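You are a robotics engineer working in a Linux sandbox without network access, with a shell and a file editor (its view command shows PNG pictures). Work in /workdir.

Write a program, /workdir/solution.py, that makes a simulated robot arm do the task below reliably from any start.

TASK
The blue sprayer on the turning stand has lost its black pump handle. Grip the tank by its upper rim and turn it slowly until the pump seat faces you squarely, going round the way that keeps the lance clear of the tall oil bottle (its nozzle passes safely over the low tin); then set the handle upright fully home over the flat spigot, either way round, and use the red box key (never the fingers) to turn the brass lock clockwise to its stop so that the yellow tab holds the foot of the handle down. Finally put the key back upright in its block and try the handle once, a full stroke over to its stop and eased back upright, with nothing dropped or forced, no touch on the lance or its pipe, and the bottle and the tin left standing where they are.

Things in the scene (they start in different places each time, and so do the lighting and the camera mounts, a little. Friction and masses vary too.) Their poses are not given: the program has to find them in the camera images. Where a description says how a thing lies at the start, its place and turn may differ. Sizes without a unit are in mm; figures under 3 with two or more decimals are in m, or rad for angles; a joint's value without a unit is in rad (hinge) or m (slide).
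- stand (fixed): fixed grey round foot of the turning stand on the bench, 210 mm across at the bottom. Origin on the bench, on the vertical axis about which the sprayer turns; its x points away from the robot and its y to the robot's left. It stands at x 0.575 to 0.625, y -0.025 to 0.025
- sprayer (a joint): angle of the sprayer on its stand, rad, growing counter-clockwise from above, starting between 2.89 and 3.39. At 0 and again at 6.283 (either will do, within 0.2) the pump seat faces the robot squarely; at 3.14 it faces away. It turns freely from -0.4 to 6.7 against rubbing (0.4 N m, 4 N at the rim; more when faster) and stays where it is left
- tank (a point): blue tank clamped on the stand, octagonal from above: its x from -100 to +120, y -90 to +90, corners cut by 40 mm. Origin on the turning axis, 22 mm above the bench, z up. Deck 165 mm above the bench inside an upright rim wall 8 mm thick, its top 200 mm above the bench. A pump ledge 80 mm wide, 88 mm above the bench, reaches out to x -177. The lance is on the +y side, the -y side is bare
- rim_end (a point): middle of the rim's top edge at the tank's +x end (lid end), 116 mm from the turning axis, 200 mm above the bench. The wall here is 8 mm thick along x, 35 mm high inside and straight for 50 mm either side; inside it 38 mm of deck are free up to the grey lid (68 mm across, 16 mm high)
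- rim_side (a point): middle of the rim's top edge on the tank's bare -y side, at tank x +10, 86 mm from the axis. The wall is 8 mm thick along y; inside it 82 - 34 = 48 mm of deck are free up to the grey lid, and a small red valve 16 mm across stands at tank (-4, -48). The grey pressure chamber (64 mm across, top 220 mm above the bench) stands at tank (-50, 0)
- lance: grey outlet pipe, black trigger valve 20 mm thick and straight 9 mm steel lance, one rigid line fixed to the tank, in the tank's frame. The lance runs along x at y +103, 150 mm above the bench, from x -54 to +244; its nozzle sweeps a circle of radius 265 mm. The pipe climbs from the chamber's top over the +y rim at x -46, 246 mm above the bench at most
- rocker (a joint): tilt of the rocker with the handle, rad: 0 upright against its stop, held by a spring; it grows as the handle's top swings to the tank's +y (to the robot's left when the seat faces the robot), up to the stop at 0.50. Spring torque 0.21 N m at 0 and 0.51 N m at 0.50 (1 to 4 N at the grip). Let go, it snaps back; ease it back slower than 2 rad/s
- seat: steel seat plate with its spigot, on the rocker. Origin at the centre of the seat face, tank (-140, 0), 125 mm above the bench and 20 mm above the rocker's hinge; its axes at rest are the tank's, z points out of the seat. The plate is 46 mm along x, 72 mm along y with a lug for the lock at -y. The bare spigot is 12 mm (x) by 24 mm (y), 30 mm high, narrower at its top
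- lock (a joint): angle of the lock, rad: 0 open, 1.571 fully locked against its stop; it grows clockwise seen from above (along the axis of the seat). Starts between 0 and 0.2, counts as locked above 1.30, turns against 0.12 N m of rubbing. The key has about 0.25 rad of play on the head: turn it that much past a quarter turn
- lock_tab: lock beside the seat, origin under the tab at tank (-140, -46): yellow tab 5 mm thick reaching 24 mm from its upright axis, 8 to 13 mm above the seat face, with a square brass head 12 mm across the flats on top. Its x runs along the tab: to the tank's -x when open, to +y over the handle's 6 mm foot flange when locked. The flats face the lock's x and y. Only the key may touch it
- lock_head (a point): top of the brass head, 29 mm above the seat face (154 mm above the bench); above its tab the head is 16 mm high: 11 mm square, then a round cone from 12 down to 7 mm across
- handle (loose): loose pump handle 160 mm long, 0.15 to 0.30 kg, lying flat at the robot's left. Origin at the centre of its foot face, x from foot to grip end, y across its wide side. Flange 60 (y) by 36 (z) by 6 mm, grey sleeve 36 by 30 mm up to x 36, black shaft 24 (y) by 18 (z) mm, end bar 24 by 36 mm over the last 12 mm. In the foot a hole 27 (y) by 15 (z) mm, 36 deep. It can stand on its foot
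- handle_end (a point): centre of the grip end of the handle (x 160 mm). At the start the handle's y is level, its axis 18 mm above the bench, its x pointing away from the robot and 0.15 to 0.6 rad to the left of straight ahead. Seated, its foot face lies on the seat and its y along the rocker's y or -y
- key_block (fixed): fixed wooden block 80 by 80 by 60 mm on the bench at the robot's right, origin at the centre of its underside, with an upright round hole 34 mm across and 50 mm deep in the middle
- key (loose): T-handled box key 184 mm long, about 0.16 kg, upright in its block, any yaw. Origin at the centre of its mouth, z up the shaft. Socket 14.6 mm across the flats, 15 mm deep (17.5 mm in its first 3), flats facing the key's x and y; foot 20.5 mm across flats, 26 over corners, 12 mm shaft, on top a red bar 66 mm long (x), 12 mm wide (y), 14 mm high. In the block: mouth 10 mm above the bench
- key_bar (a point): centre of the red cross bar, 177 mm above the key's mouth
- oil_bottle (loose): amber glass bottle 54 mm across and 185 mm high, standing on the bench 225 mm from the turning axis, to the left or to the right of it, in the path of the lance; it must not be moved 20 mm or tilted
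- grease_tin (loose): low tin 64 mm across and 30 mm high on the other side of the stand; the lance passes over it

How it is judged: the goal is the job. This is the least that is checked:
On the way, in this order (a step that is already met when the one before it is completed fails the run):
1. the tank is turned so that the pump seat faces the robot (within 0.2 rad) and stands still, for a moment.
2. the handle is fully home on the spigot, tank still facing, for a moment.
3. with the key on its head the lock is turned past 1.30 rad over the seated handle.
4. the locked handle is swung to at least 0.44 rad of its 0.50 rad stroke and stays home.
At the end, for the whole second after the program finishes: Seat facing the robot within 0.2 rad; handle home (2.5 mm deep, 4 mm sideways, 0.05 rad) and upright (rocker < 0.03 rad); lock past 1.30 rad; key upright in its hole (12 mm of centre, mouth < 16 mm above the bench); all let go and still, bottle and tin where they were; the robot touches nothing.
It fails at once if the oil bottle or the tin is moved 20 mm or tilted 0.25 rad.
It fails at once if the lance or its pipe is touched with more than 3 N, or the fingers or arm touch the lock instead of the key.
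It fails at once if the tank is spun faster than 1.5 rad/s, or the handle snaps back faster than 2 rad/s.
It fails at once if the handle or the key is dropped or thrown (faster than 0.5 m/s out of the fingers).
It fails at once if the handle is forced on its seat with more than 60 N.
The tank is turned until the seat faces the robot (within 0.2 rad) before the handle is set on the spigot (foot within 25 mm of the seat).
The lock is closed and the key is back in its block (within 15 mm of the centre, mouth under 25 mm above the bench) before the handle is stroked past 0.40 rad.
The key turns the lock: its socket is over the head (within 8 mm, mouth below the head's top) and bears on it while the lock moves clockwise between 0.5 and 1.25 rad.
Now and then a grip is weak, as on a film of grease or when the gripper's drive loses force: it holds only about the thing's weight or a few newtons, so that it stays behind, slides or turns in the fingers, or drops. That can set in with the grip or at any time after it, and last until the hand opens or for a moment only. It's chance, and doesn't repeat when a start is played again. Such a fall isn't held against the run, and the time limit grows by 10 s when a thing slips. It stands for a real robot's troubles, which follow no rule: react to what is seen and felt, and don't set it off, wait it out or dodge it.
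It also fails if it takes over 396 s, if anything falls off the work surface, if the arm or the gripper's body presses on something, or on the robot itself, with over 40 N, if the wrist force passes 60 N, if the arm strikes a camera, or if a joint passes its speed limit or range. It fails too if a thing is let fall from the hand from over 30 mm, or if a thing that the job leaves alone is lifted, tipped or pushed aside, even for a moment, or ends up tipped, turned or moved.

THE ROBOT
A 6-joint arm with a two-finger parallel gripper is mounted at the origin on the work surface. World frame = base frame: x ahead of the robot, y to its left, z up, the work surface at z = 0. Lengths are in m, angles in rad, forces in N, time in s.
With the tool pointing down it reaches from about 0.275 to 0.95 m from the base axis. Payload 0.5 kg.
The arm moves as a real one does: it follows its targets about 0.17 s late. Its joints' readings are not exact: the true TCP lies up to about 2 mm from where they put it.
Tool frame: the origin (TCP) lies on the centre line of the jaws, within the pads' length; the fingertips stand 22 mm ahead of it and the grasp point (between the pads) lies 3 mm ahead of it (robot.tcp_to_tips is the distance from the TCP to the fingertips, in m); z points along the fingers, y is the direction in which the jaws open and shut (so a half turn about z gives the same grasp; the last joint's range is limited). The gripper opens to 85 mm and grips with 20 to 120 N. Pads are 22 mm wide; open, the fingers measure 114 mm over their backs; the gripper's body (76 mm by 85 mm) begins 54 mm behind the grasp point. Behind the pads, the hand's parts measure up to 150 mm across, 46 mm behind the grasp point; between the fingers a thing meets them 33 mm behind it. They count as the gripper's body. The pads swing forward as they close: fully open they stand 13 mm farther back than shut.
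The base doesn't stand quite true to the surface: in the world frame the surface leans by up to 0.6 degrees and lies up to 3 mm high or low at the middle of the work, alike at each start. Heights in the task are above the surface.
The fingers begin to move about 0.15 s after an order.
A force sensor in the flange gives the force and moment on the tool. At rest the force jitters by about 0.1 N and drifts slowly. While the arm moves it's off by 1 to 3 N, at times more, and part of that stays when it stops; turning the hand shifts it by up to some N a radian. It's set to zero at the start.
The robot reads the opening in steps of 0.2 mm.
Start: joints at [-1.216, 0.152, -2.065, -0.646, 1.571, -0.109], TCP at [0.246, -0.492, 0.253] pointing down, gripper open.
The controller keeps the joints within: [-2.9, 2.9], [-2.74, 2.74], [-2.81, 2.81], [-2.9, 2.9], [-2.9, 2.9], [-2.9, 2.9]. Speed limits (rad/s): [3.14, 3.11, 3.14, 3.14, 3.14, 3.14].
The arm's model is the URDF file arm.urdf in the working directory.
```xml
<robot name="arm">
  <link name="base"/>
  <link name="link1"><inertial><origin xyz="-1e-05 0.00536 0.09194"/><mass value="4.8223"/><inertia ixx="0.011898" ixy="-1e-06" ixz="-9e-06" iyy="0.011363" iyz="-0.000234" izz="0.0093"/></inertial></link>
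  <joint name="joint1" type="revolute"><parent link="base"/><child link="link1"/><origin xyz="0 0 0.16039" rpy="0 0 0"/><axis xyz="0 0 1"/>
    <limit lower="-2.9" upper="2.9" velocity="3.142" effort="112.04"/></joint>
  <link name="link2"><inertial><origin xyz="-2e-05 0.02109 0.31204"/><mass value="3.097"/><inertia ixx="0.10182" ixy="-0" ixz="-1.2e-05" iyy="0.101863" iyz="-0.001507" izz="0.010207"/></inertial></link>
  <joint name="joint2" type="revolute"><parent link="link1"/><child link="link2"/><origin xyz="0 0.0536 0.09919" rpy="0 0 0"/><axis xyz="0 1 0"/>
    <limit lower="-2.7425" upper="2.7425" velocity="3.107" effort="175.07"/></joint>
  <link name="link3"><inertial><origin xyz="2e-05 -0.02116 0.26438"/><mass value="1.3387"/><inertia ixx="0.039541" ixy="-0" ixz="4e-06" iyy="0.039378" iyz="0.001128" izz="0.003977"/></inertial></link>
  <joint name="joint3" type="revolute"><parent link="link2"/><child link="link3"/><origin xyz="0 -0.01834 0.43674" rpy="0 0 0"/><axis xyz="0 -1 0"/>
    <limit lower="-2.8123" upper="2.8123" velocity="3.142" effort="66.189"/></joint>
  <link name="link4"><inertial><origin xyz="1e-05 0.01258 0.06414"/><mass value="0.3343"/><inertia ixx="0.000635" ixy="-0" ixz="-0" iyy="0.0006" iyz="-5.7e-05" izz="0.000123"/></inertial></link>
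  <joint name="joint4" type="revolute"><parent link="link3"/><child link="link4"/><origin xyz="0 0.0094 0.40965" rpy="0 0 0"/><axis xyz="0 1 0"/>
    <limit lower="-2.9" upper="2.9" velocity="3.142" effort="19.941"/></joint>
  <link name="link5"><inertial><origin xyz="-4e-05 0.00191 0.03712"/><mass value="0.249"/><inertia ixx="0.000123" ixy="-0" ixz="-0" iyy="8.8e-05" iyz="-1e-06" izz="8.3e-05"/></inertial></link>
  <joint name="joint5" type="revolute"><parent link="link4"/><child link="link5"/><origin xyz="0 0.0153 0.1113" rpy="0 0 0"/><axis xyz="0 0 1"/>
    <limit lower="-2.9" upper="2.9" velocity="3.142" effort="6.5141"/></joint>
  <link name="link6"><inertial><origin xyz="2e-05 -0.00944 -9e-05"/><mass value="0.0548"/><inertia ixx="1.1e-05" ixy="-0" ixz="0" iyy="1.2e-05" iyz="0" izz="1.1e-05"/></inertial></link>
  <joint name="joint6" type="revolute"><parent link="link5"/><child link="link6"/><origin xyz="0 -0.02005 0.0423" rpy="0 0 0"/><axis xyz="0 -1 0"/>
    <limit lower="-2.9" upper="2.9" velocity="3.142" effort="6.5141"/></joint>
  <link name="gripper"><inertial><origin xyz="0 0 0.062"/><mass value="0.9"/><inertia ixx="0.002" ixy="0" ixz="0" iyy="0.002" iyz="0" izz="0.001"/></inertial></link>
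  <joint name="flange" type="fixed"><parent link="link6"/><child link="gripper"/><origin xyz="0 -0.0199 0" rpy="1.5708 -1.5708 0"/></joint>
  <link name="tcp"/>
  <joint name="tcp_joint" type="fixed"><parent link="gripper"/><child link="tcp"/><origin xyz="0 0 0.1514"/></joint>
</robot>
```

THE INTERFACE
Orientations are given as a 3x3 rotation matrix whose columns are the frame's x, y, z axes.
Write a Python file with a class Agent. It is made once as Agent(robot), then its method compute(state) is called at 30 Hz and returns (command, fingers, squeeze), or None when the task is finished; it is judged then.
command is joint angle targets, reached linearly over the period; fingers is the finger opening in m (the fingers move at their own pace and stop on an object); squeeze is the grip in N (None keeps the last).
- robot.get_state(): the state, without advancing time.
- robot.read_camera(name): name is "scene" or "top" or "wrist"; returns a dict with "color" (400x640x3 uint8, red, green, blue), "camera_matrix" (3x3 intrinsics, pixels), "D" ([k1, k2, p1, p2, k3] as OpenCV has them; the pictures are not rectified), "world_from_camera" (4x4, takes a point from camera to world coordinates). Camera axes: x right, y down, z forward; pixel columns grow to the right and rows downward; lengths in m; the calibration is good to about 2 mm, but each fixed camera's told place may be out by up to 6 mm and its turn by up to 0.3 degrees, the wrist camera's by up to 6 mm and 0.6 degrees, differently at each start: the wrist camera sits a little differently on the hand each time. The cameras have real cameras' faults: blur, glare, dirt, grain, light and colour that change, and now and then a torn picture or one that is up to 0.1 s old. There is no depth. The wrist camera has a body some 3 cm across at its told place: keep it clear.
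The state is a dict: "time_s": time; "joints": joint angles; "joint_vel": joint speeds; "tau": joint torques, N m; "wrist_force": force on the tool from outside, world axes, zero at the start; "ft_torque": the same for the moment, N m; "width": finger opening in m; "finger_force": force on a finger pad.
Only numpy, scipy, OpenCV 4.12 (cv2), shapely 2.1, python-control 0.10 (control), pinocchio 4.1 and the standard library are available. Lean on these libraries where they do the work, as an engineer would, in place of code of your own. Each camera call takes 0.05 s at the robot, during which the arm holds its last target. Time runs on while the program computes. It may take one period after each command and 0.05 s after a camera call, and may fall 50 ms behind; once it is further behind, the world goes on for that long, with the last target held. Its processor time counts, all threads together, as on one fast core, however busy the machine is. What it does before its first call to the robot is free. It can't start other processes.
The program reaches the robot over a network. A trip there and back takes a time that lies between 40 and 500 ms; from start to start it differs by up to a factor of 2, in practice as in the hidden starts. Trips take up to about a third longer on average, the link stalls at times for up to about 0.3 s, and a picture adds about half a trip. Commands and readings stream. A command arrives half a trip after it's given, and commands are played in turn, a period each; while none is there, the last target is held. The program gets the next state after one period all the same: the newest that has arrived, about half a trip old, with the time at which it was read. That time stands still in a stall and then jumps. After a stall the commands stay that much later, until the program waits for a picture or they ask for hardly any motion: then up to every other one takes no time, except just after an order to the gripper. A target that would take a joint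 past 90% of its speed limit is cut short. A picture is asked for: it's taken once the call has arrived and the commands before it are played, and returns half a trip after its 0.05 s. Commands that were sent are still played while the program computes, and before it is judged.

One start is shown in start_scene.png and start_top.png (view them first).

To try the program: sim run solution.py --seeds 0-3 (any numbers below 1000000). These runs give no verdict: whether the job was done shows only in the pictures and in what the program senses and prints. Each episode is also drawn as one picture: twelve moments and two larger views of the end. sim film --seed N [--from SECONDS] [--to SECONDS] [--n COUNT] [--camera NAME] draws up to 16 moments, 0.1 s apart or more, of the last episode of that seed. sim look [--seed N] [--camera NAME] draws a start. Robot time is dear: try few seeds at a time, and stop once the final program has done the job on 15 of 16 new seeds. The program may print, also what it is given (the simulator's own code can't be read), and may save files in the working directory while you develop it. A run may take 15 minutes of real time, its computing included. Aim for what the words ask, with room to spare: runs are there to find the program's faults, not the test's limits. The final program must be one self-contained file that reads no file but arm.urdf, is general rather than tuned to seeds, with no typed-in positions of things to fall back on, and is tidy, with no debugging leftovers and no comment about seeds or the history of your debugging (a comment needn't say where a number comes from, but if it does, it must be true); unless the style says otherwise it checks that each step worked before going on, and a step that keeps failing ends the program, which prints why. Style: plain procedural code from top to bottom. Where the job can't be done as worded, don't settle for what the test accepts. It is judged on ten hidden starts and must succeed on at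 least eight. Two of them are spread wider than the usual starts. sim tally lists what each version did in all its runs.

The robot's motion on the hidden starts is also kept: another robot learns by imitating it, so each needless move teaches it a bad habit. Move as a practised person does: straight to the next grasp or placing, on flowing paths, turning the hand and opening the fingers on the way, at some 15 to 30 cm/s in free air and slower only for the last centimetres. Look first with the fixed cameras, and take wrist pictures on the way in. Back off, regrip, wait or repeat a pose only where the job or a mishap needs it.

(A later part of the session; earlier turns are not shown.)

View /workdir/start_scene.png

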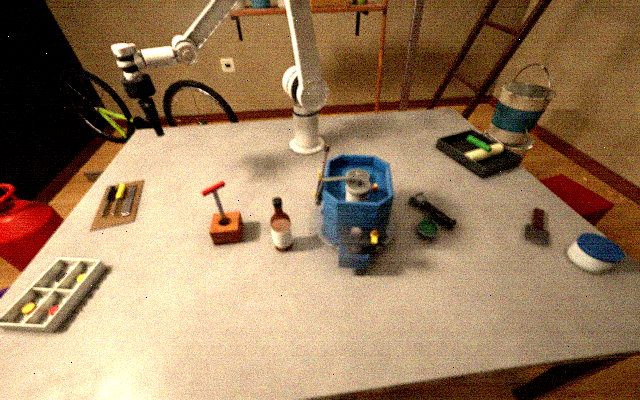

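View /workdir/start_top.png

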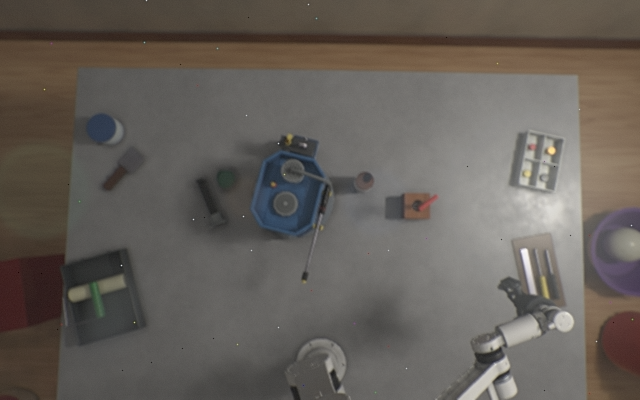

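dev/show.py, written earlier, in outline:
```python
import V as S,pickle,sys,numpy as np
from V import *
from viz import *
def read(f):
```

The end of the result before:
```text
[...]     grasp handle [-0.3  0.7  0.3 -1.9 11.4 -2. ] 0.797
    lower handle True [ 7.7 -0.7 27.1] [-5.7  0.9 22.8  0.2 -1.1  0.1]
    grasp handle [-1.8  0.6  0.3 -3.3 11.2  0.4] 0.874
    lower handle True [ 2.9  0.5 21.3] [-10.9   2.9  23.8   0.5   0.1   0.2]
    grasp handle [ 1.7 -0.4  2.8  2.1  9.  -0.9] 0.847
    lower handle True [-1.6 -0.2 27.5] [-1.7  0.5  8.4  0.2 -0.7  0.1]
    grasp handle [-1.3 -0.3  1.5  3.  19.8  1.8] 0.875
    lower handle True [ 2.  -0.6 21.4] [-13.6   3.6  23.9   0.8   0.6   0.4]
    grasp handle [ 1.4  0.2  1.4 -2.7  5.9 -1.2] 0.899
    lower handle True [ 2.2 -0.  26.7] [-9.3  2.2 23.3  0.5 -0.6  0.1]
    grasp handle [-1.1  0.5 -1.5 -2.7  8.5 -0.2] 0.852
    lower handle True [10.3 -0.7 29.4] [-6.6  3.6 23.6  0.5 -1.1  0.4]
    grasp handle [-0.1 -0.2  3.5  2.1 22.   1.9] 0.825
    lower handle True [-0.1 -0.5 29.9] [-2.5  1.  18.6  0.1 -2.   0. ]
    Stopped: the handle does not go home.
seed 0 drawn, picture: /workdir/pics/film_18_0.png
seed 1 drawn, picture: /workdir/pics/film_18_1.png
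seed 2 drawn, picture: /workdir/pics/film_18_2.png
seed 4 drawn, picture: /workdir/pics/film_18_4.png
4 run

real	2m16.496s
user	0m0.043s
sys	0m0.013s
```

```bash
cd /workdir/dev; python show.py ../data/r_1799216687_8249.pkl; cp ../pics/plot.png ../pics/a.png; cp ../pics/views.png ../pics/b.png;  python show.py ../data/r_1799216687_8246.pkl 5 62
```

View /workdir/pics/a.png

View /workdir/pics/b.png

View /workdir/pics/plot.png

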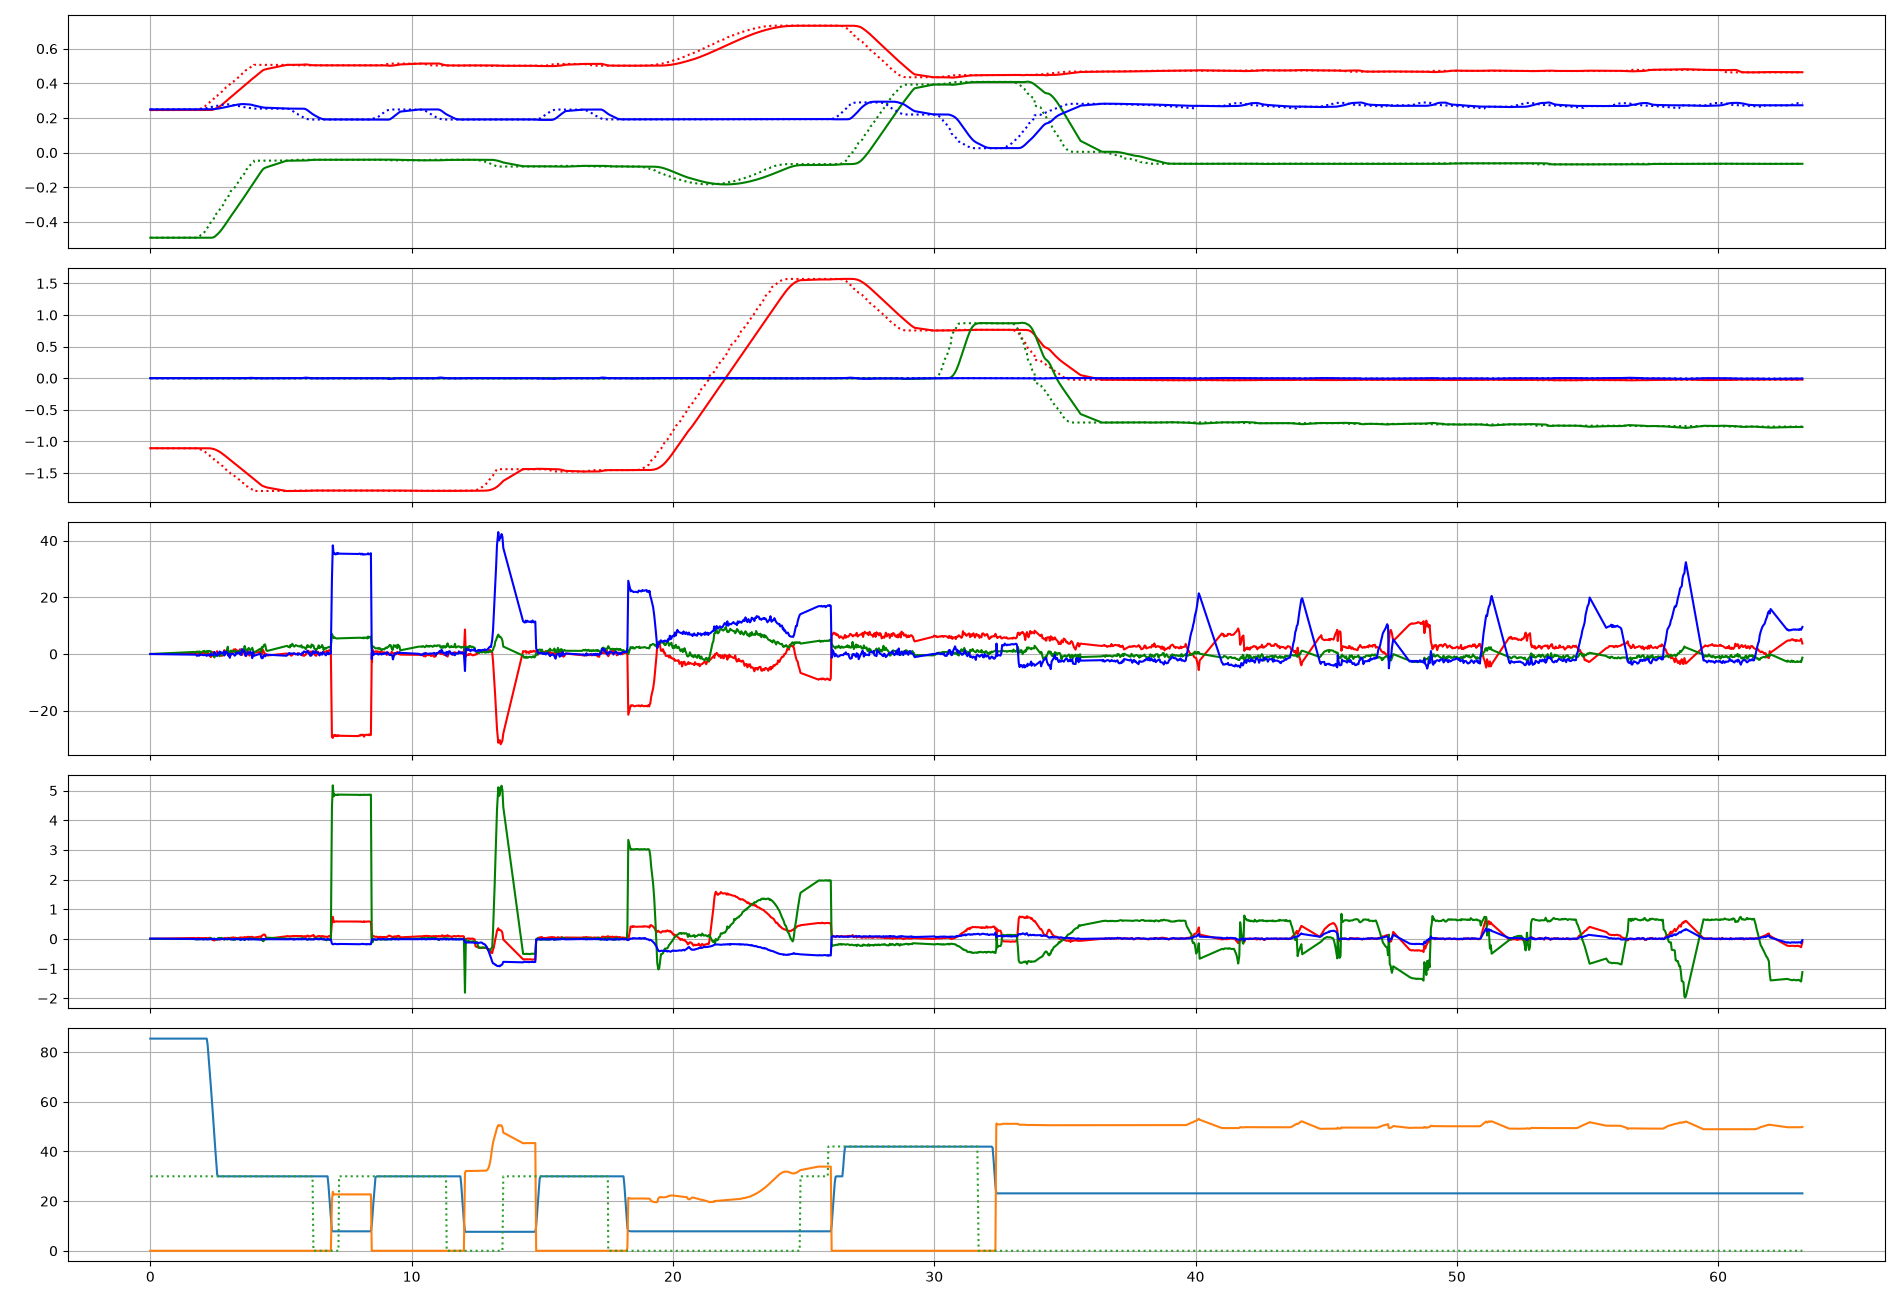

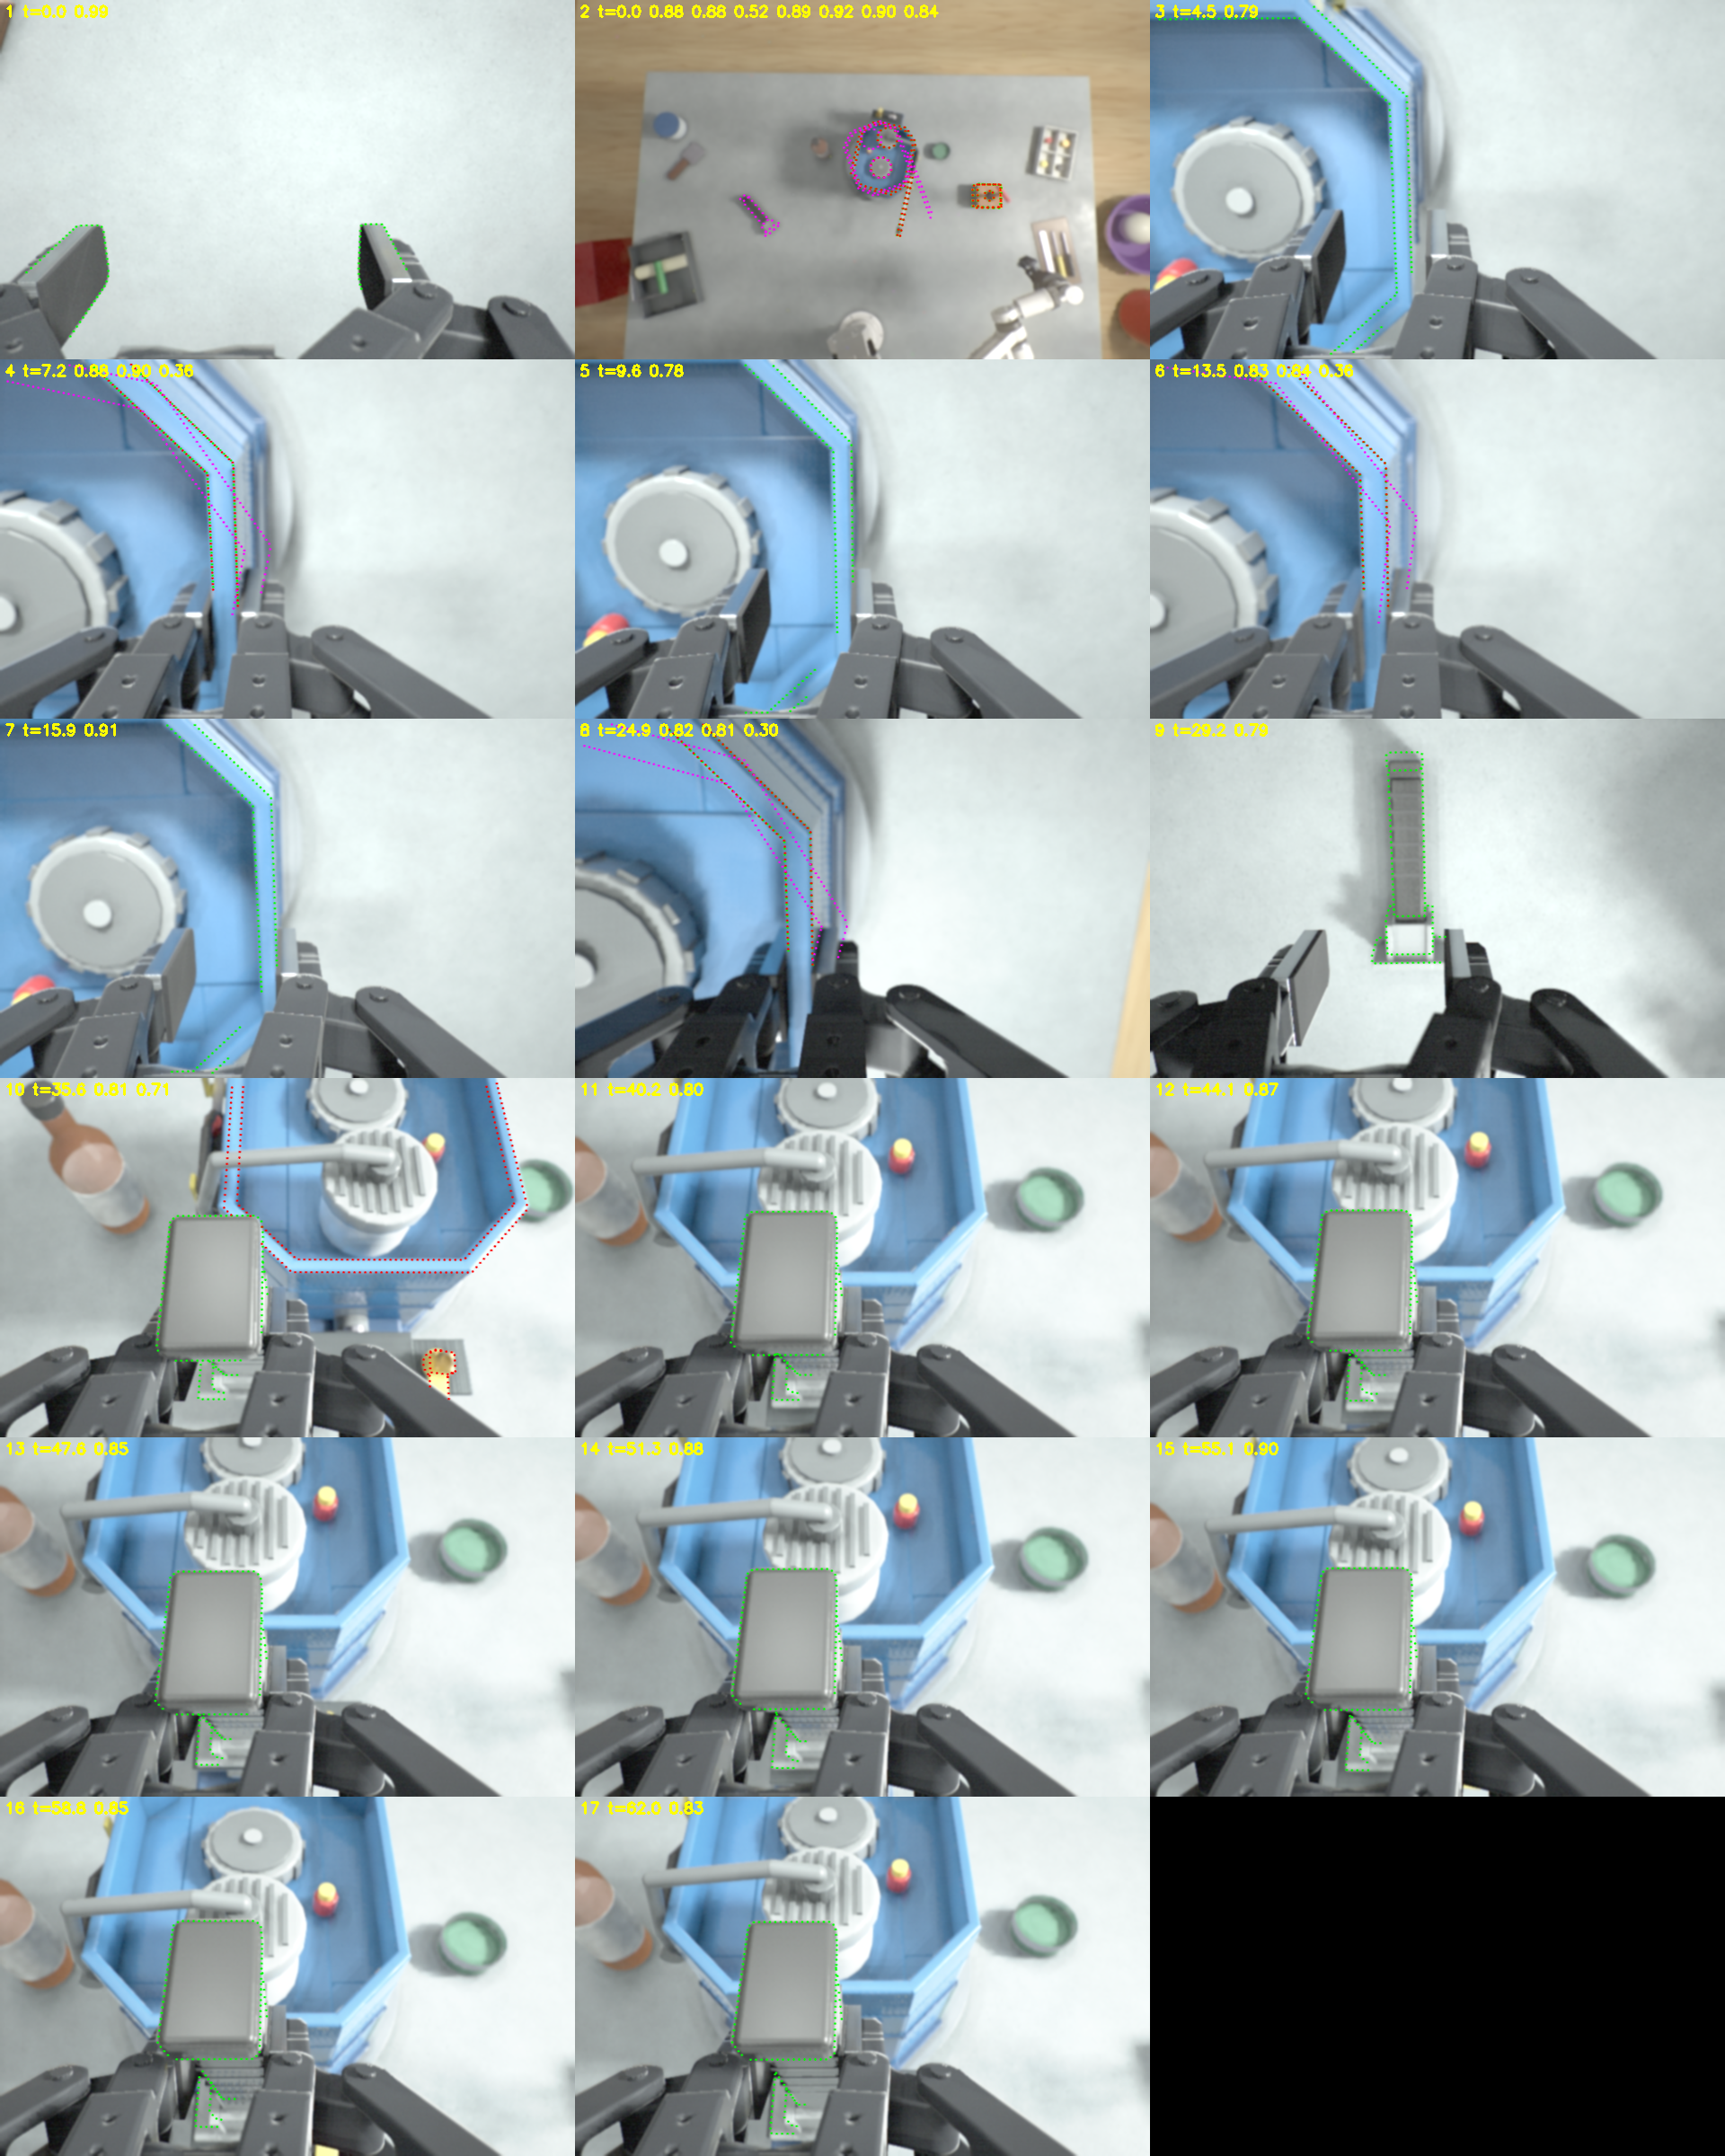

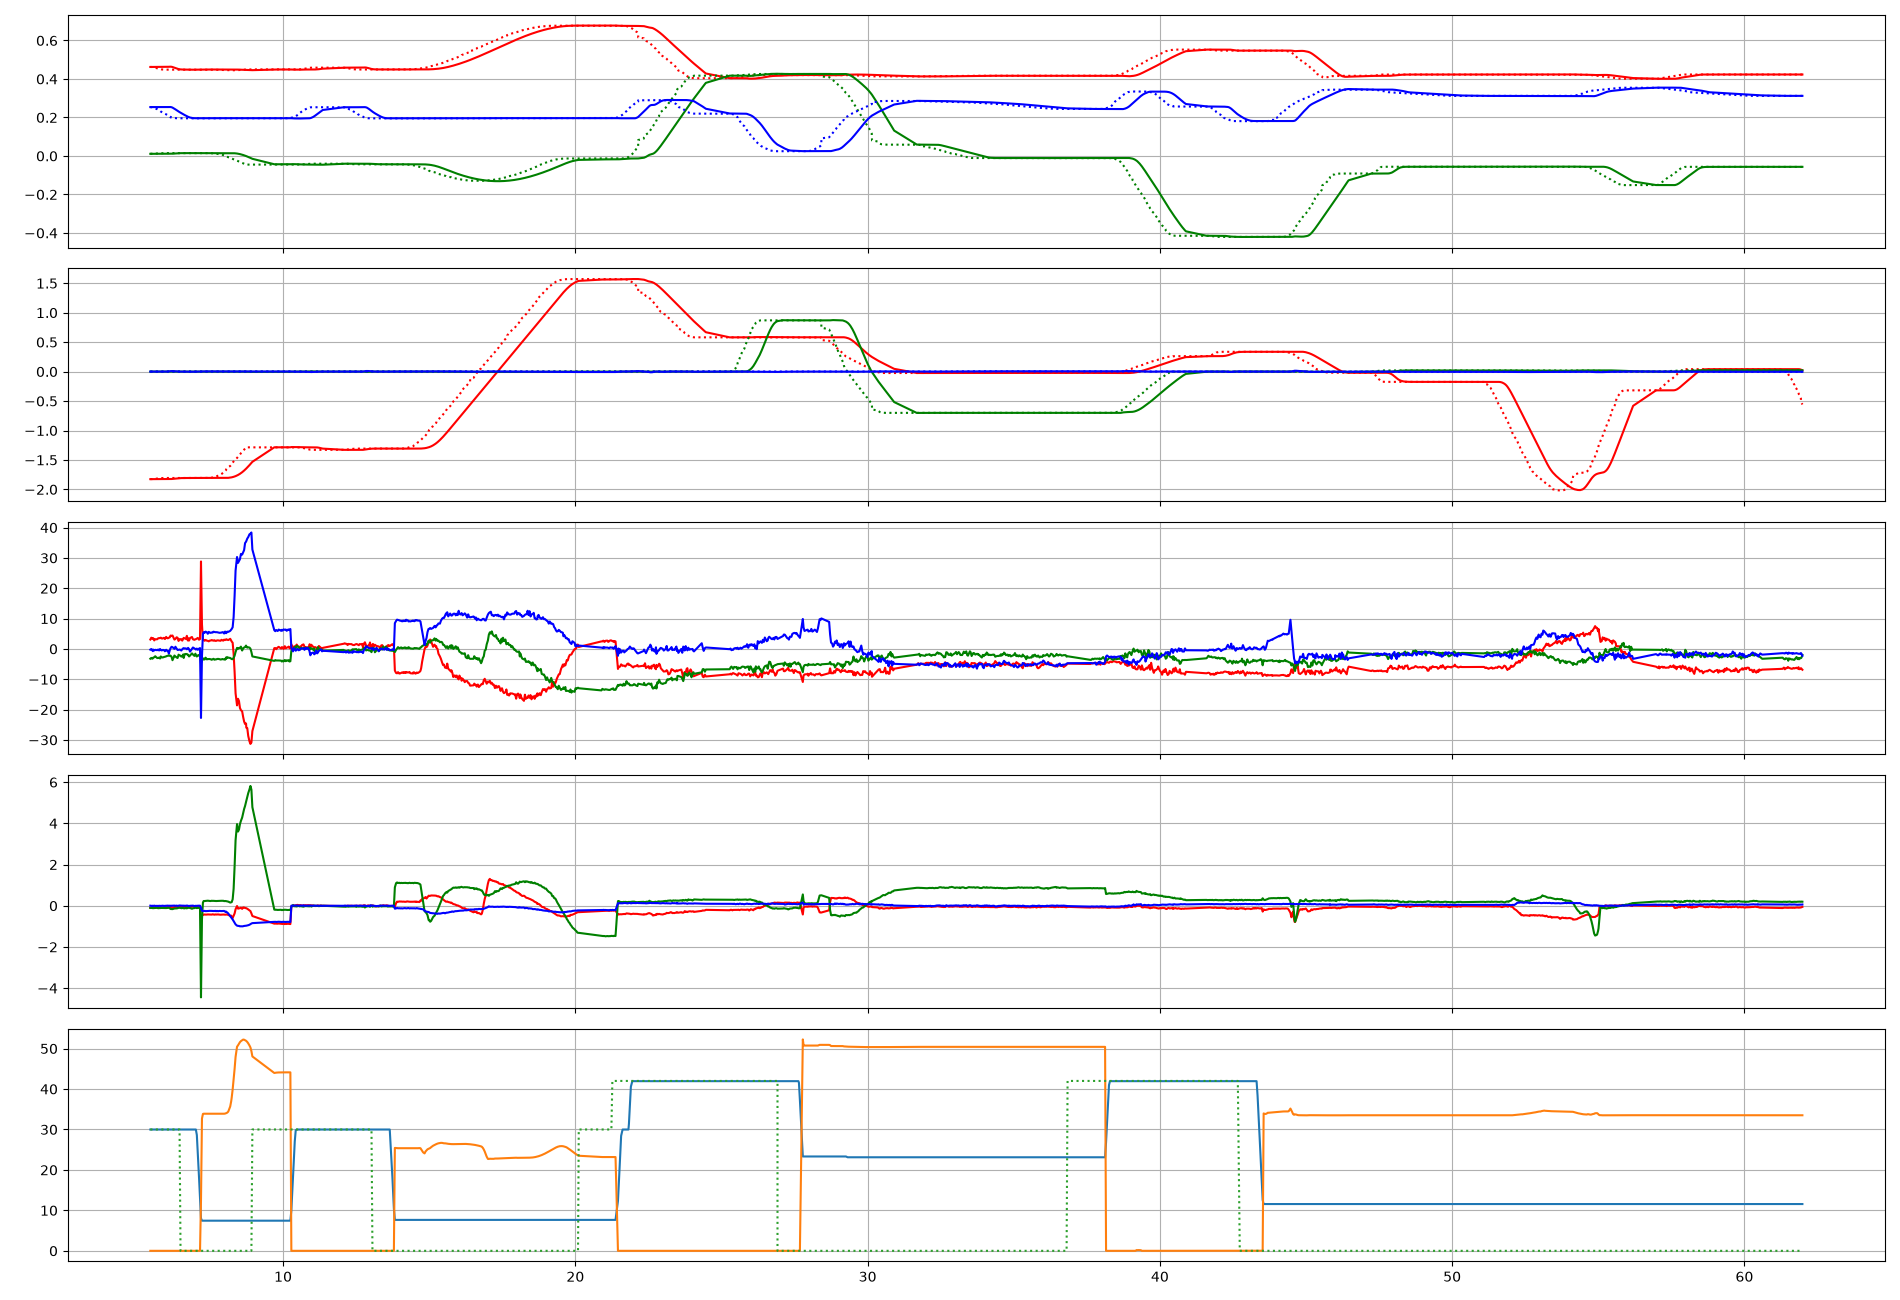

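```bash
cd /workdir/dev; cat > t8.py <<'E'
from show import *
import matplotlib.pyplot as plt
def getv(L,i):
    x=[x for x in L if x[0]=='view' and x[1]==i][0]; v=make_view(x[3],x[4]); v.raw=x[3]['color']; F=[y for y in L if y[0]=='fit' and y[1]==i]; v.hand=F[0][9]; v.cover=F[0][8][:1]; return v,F
if __name__=='__main__':
    L4=read('../data/r_1799216687_8249.pkl');L0=read('../data/r_1799216687_8246.pkl');L3=read('../data/r_1799216001_6790.pkl');L2=read('../data/r_1799216687_8247.pkl')
    ims=[]
    for L,i in ((L4,10),(L0,8),(L2,6),(L3,7)):
        v,F=getv(L,i); v.colour=v.raw.astype('f'); ims.append(draw(S,v,[(F[0][2],F[0][7][0],(0,255,0))],'',3,(100,400,130,400)))
    sheet(ims,'a.png',2)
    ims=[]
    for i in (11,13,15):
        v,F=getv(L0,i); v.colour=v.raw.astype('f'); b=max(F[2:],key=lambda y:y[7][1]); print([round(y[7][1],2) for y in F]); ims.append(draw(S,v,[(b[2],b[7][0],(0,255,0))],'',2,(40,360,40,300)))
    sheet(ims,'b.png',3)
    f,ax=plt.subplots(5,2,figsize=(19,13))
    for c,(L,t0,t1) in enumerate(((L0,6,21),(L4,11,26))):
        T=[x for x in L if x[0]=='tick' and x[2] is not None and t0<=x[1]['time_s']<=t1]
        t=np.array([x[1]['time_s'] for x in T]);J=np.array([x[1]['joints'] for x in T]);Q=np.array([x[2][0] for x in T]);tau=np.array([x[1]['tau'] for x in T])
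        # path error: joint vs the command that has the same j6 angle
        for j in (1,2,3):
            ax[j-1,c].plot(t,J[:,j]);ax[j-1,c].plot(t+.55,Q[:,j],':');ax[j-1,c].set_ylim(J[50,j]-.015,J[50,j]+.03)
        ax[3,c].plot(t,tau[:,1:4]);ax[4,c].plot(t,[x[1]['wrist_force'] for x in T])
    for a in ax.ravel(): a.grid()
    plt.tight_layout();plt.savefig('../pics/c.png')
E
python t8.py
```

View /workdir/pics/a.png

View /workdir/pics/b.png

View /workdir/pics/c.png

```text
[0.93, 0.86, 0.86]
[0.96, 0.94, 0.86, 0.85, 0.69, 0.71, 0.74, 0.89]
[0.96, 0.94, 0.89, 0.85, 0.68, 0.73, 0.8, 0.85]
```

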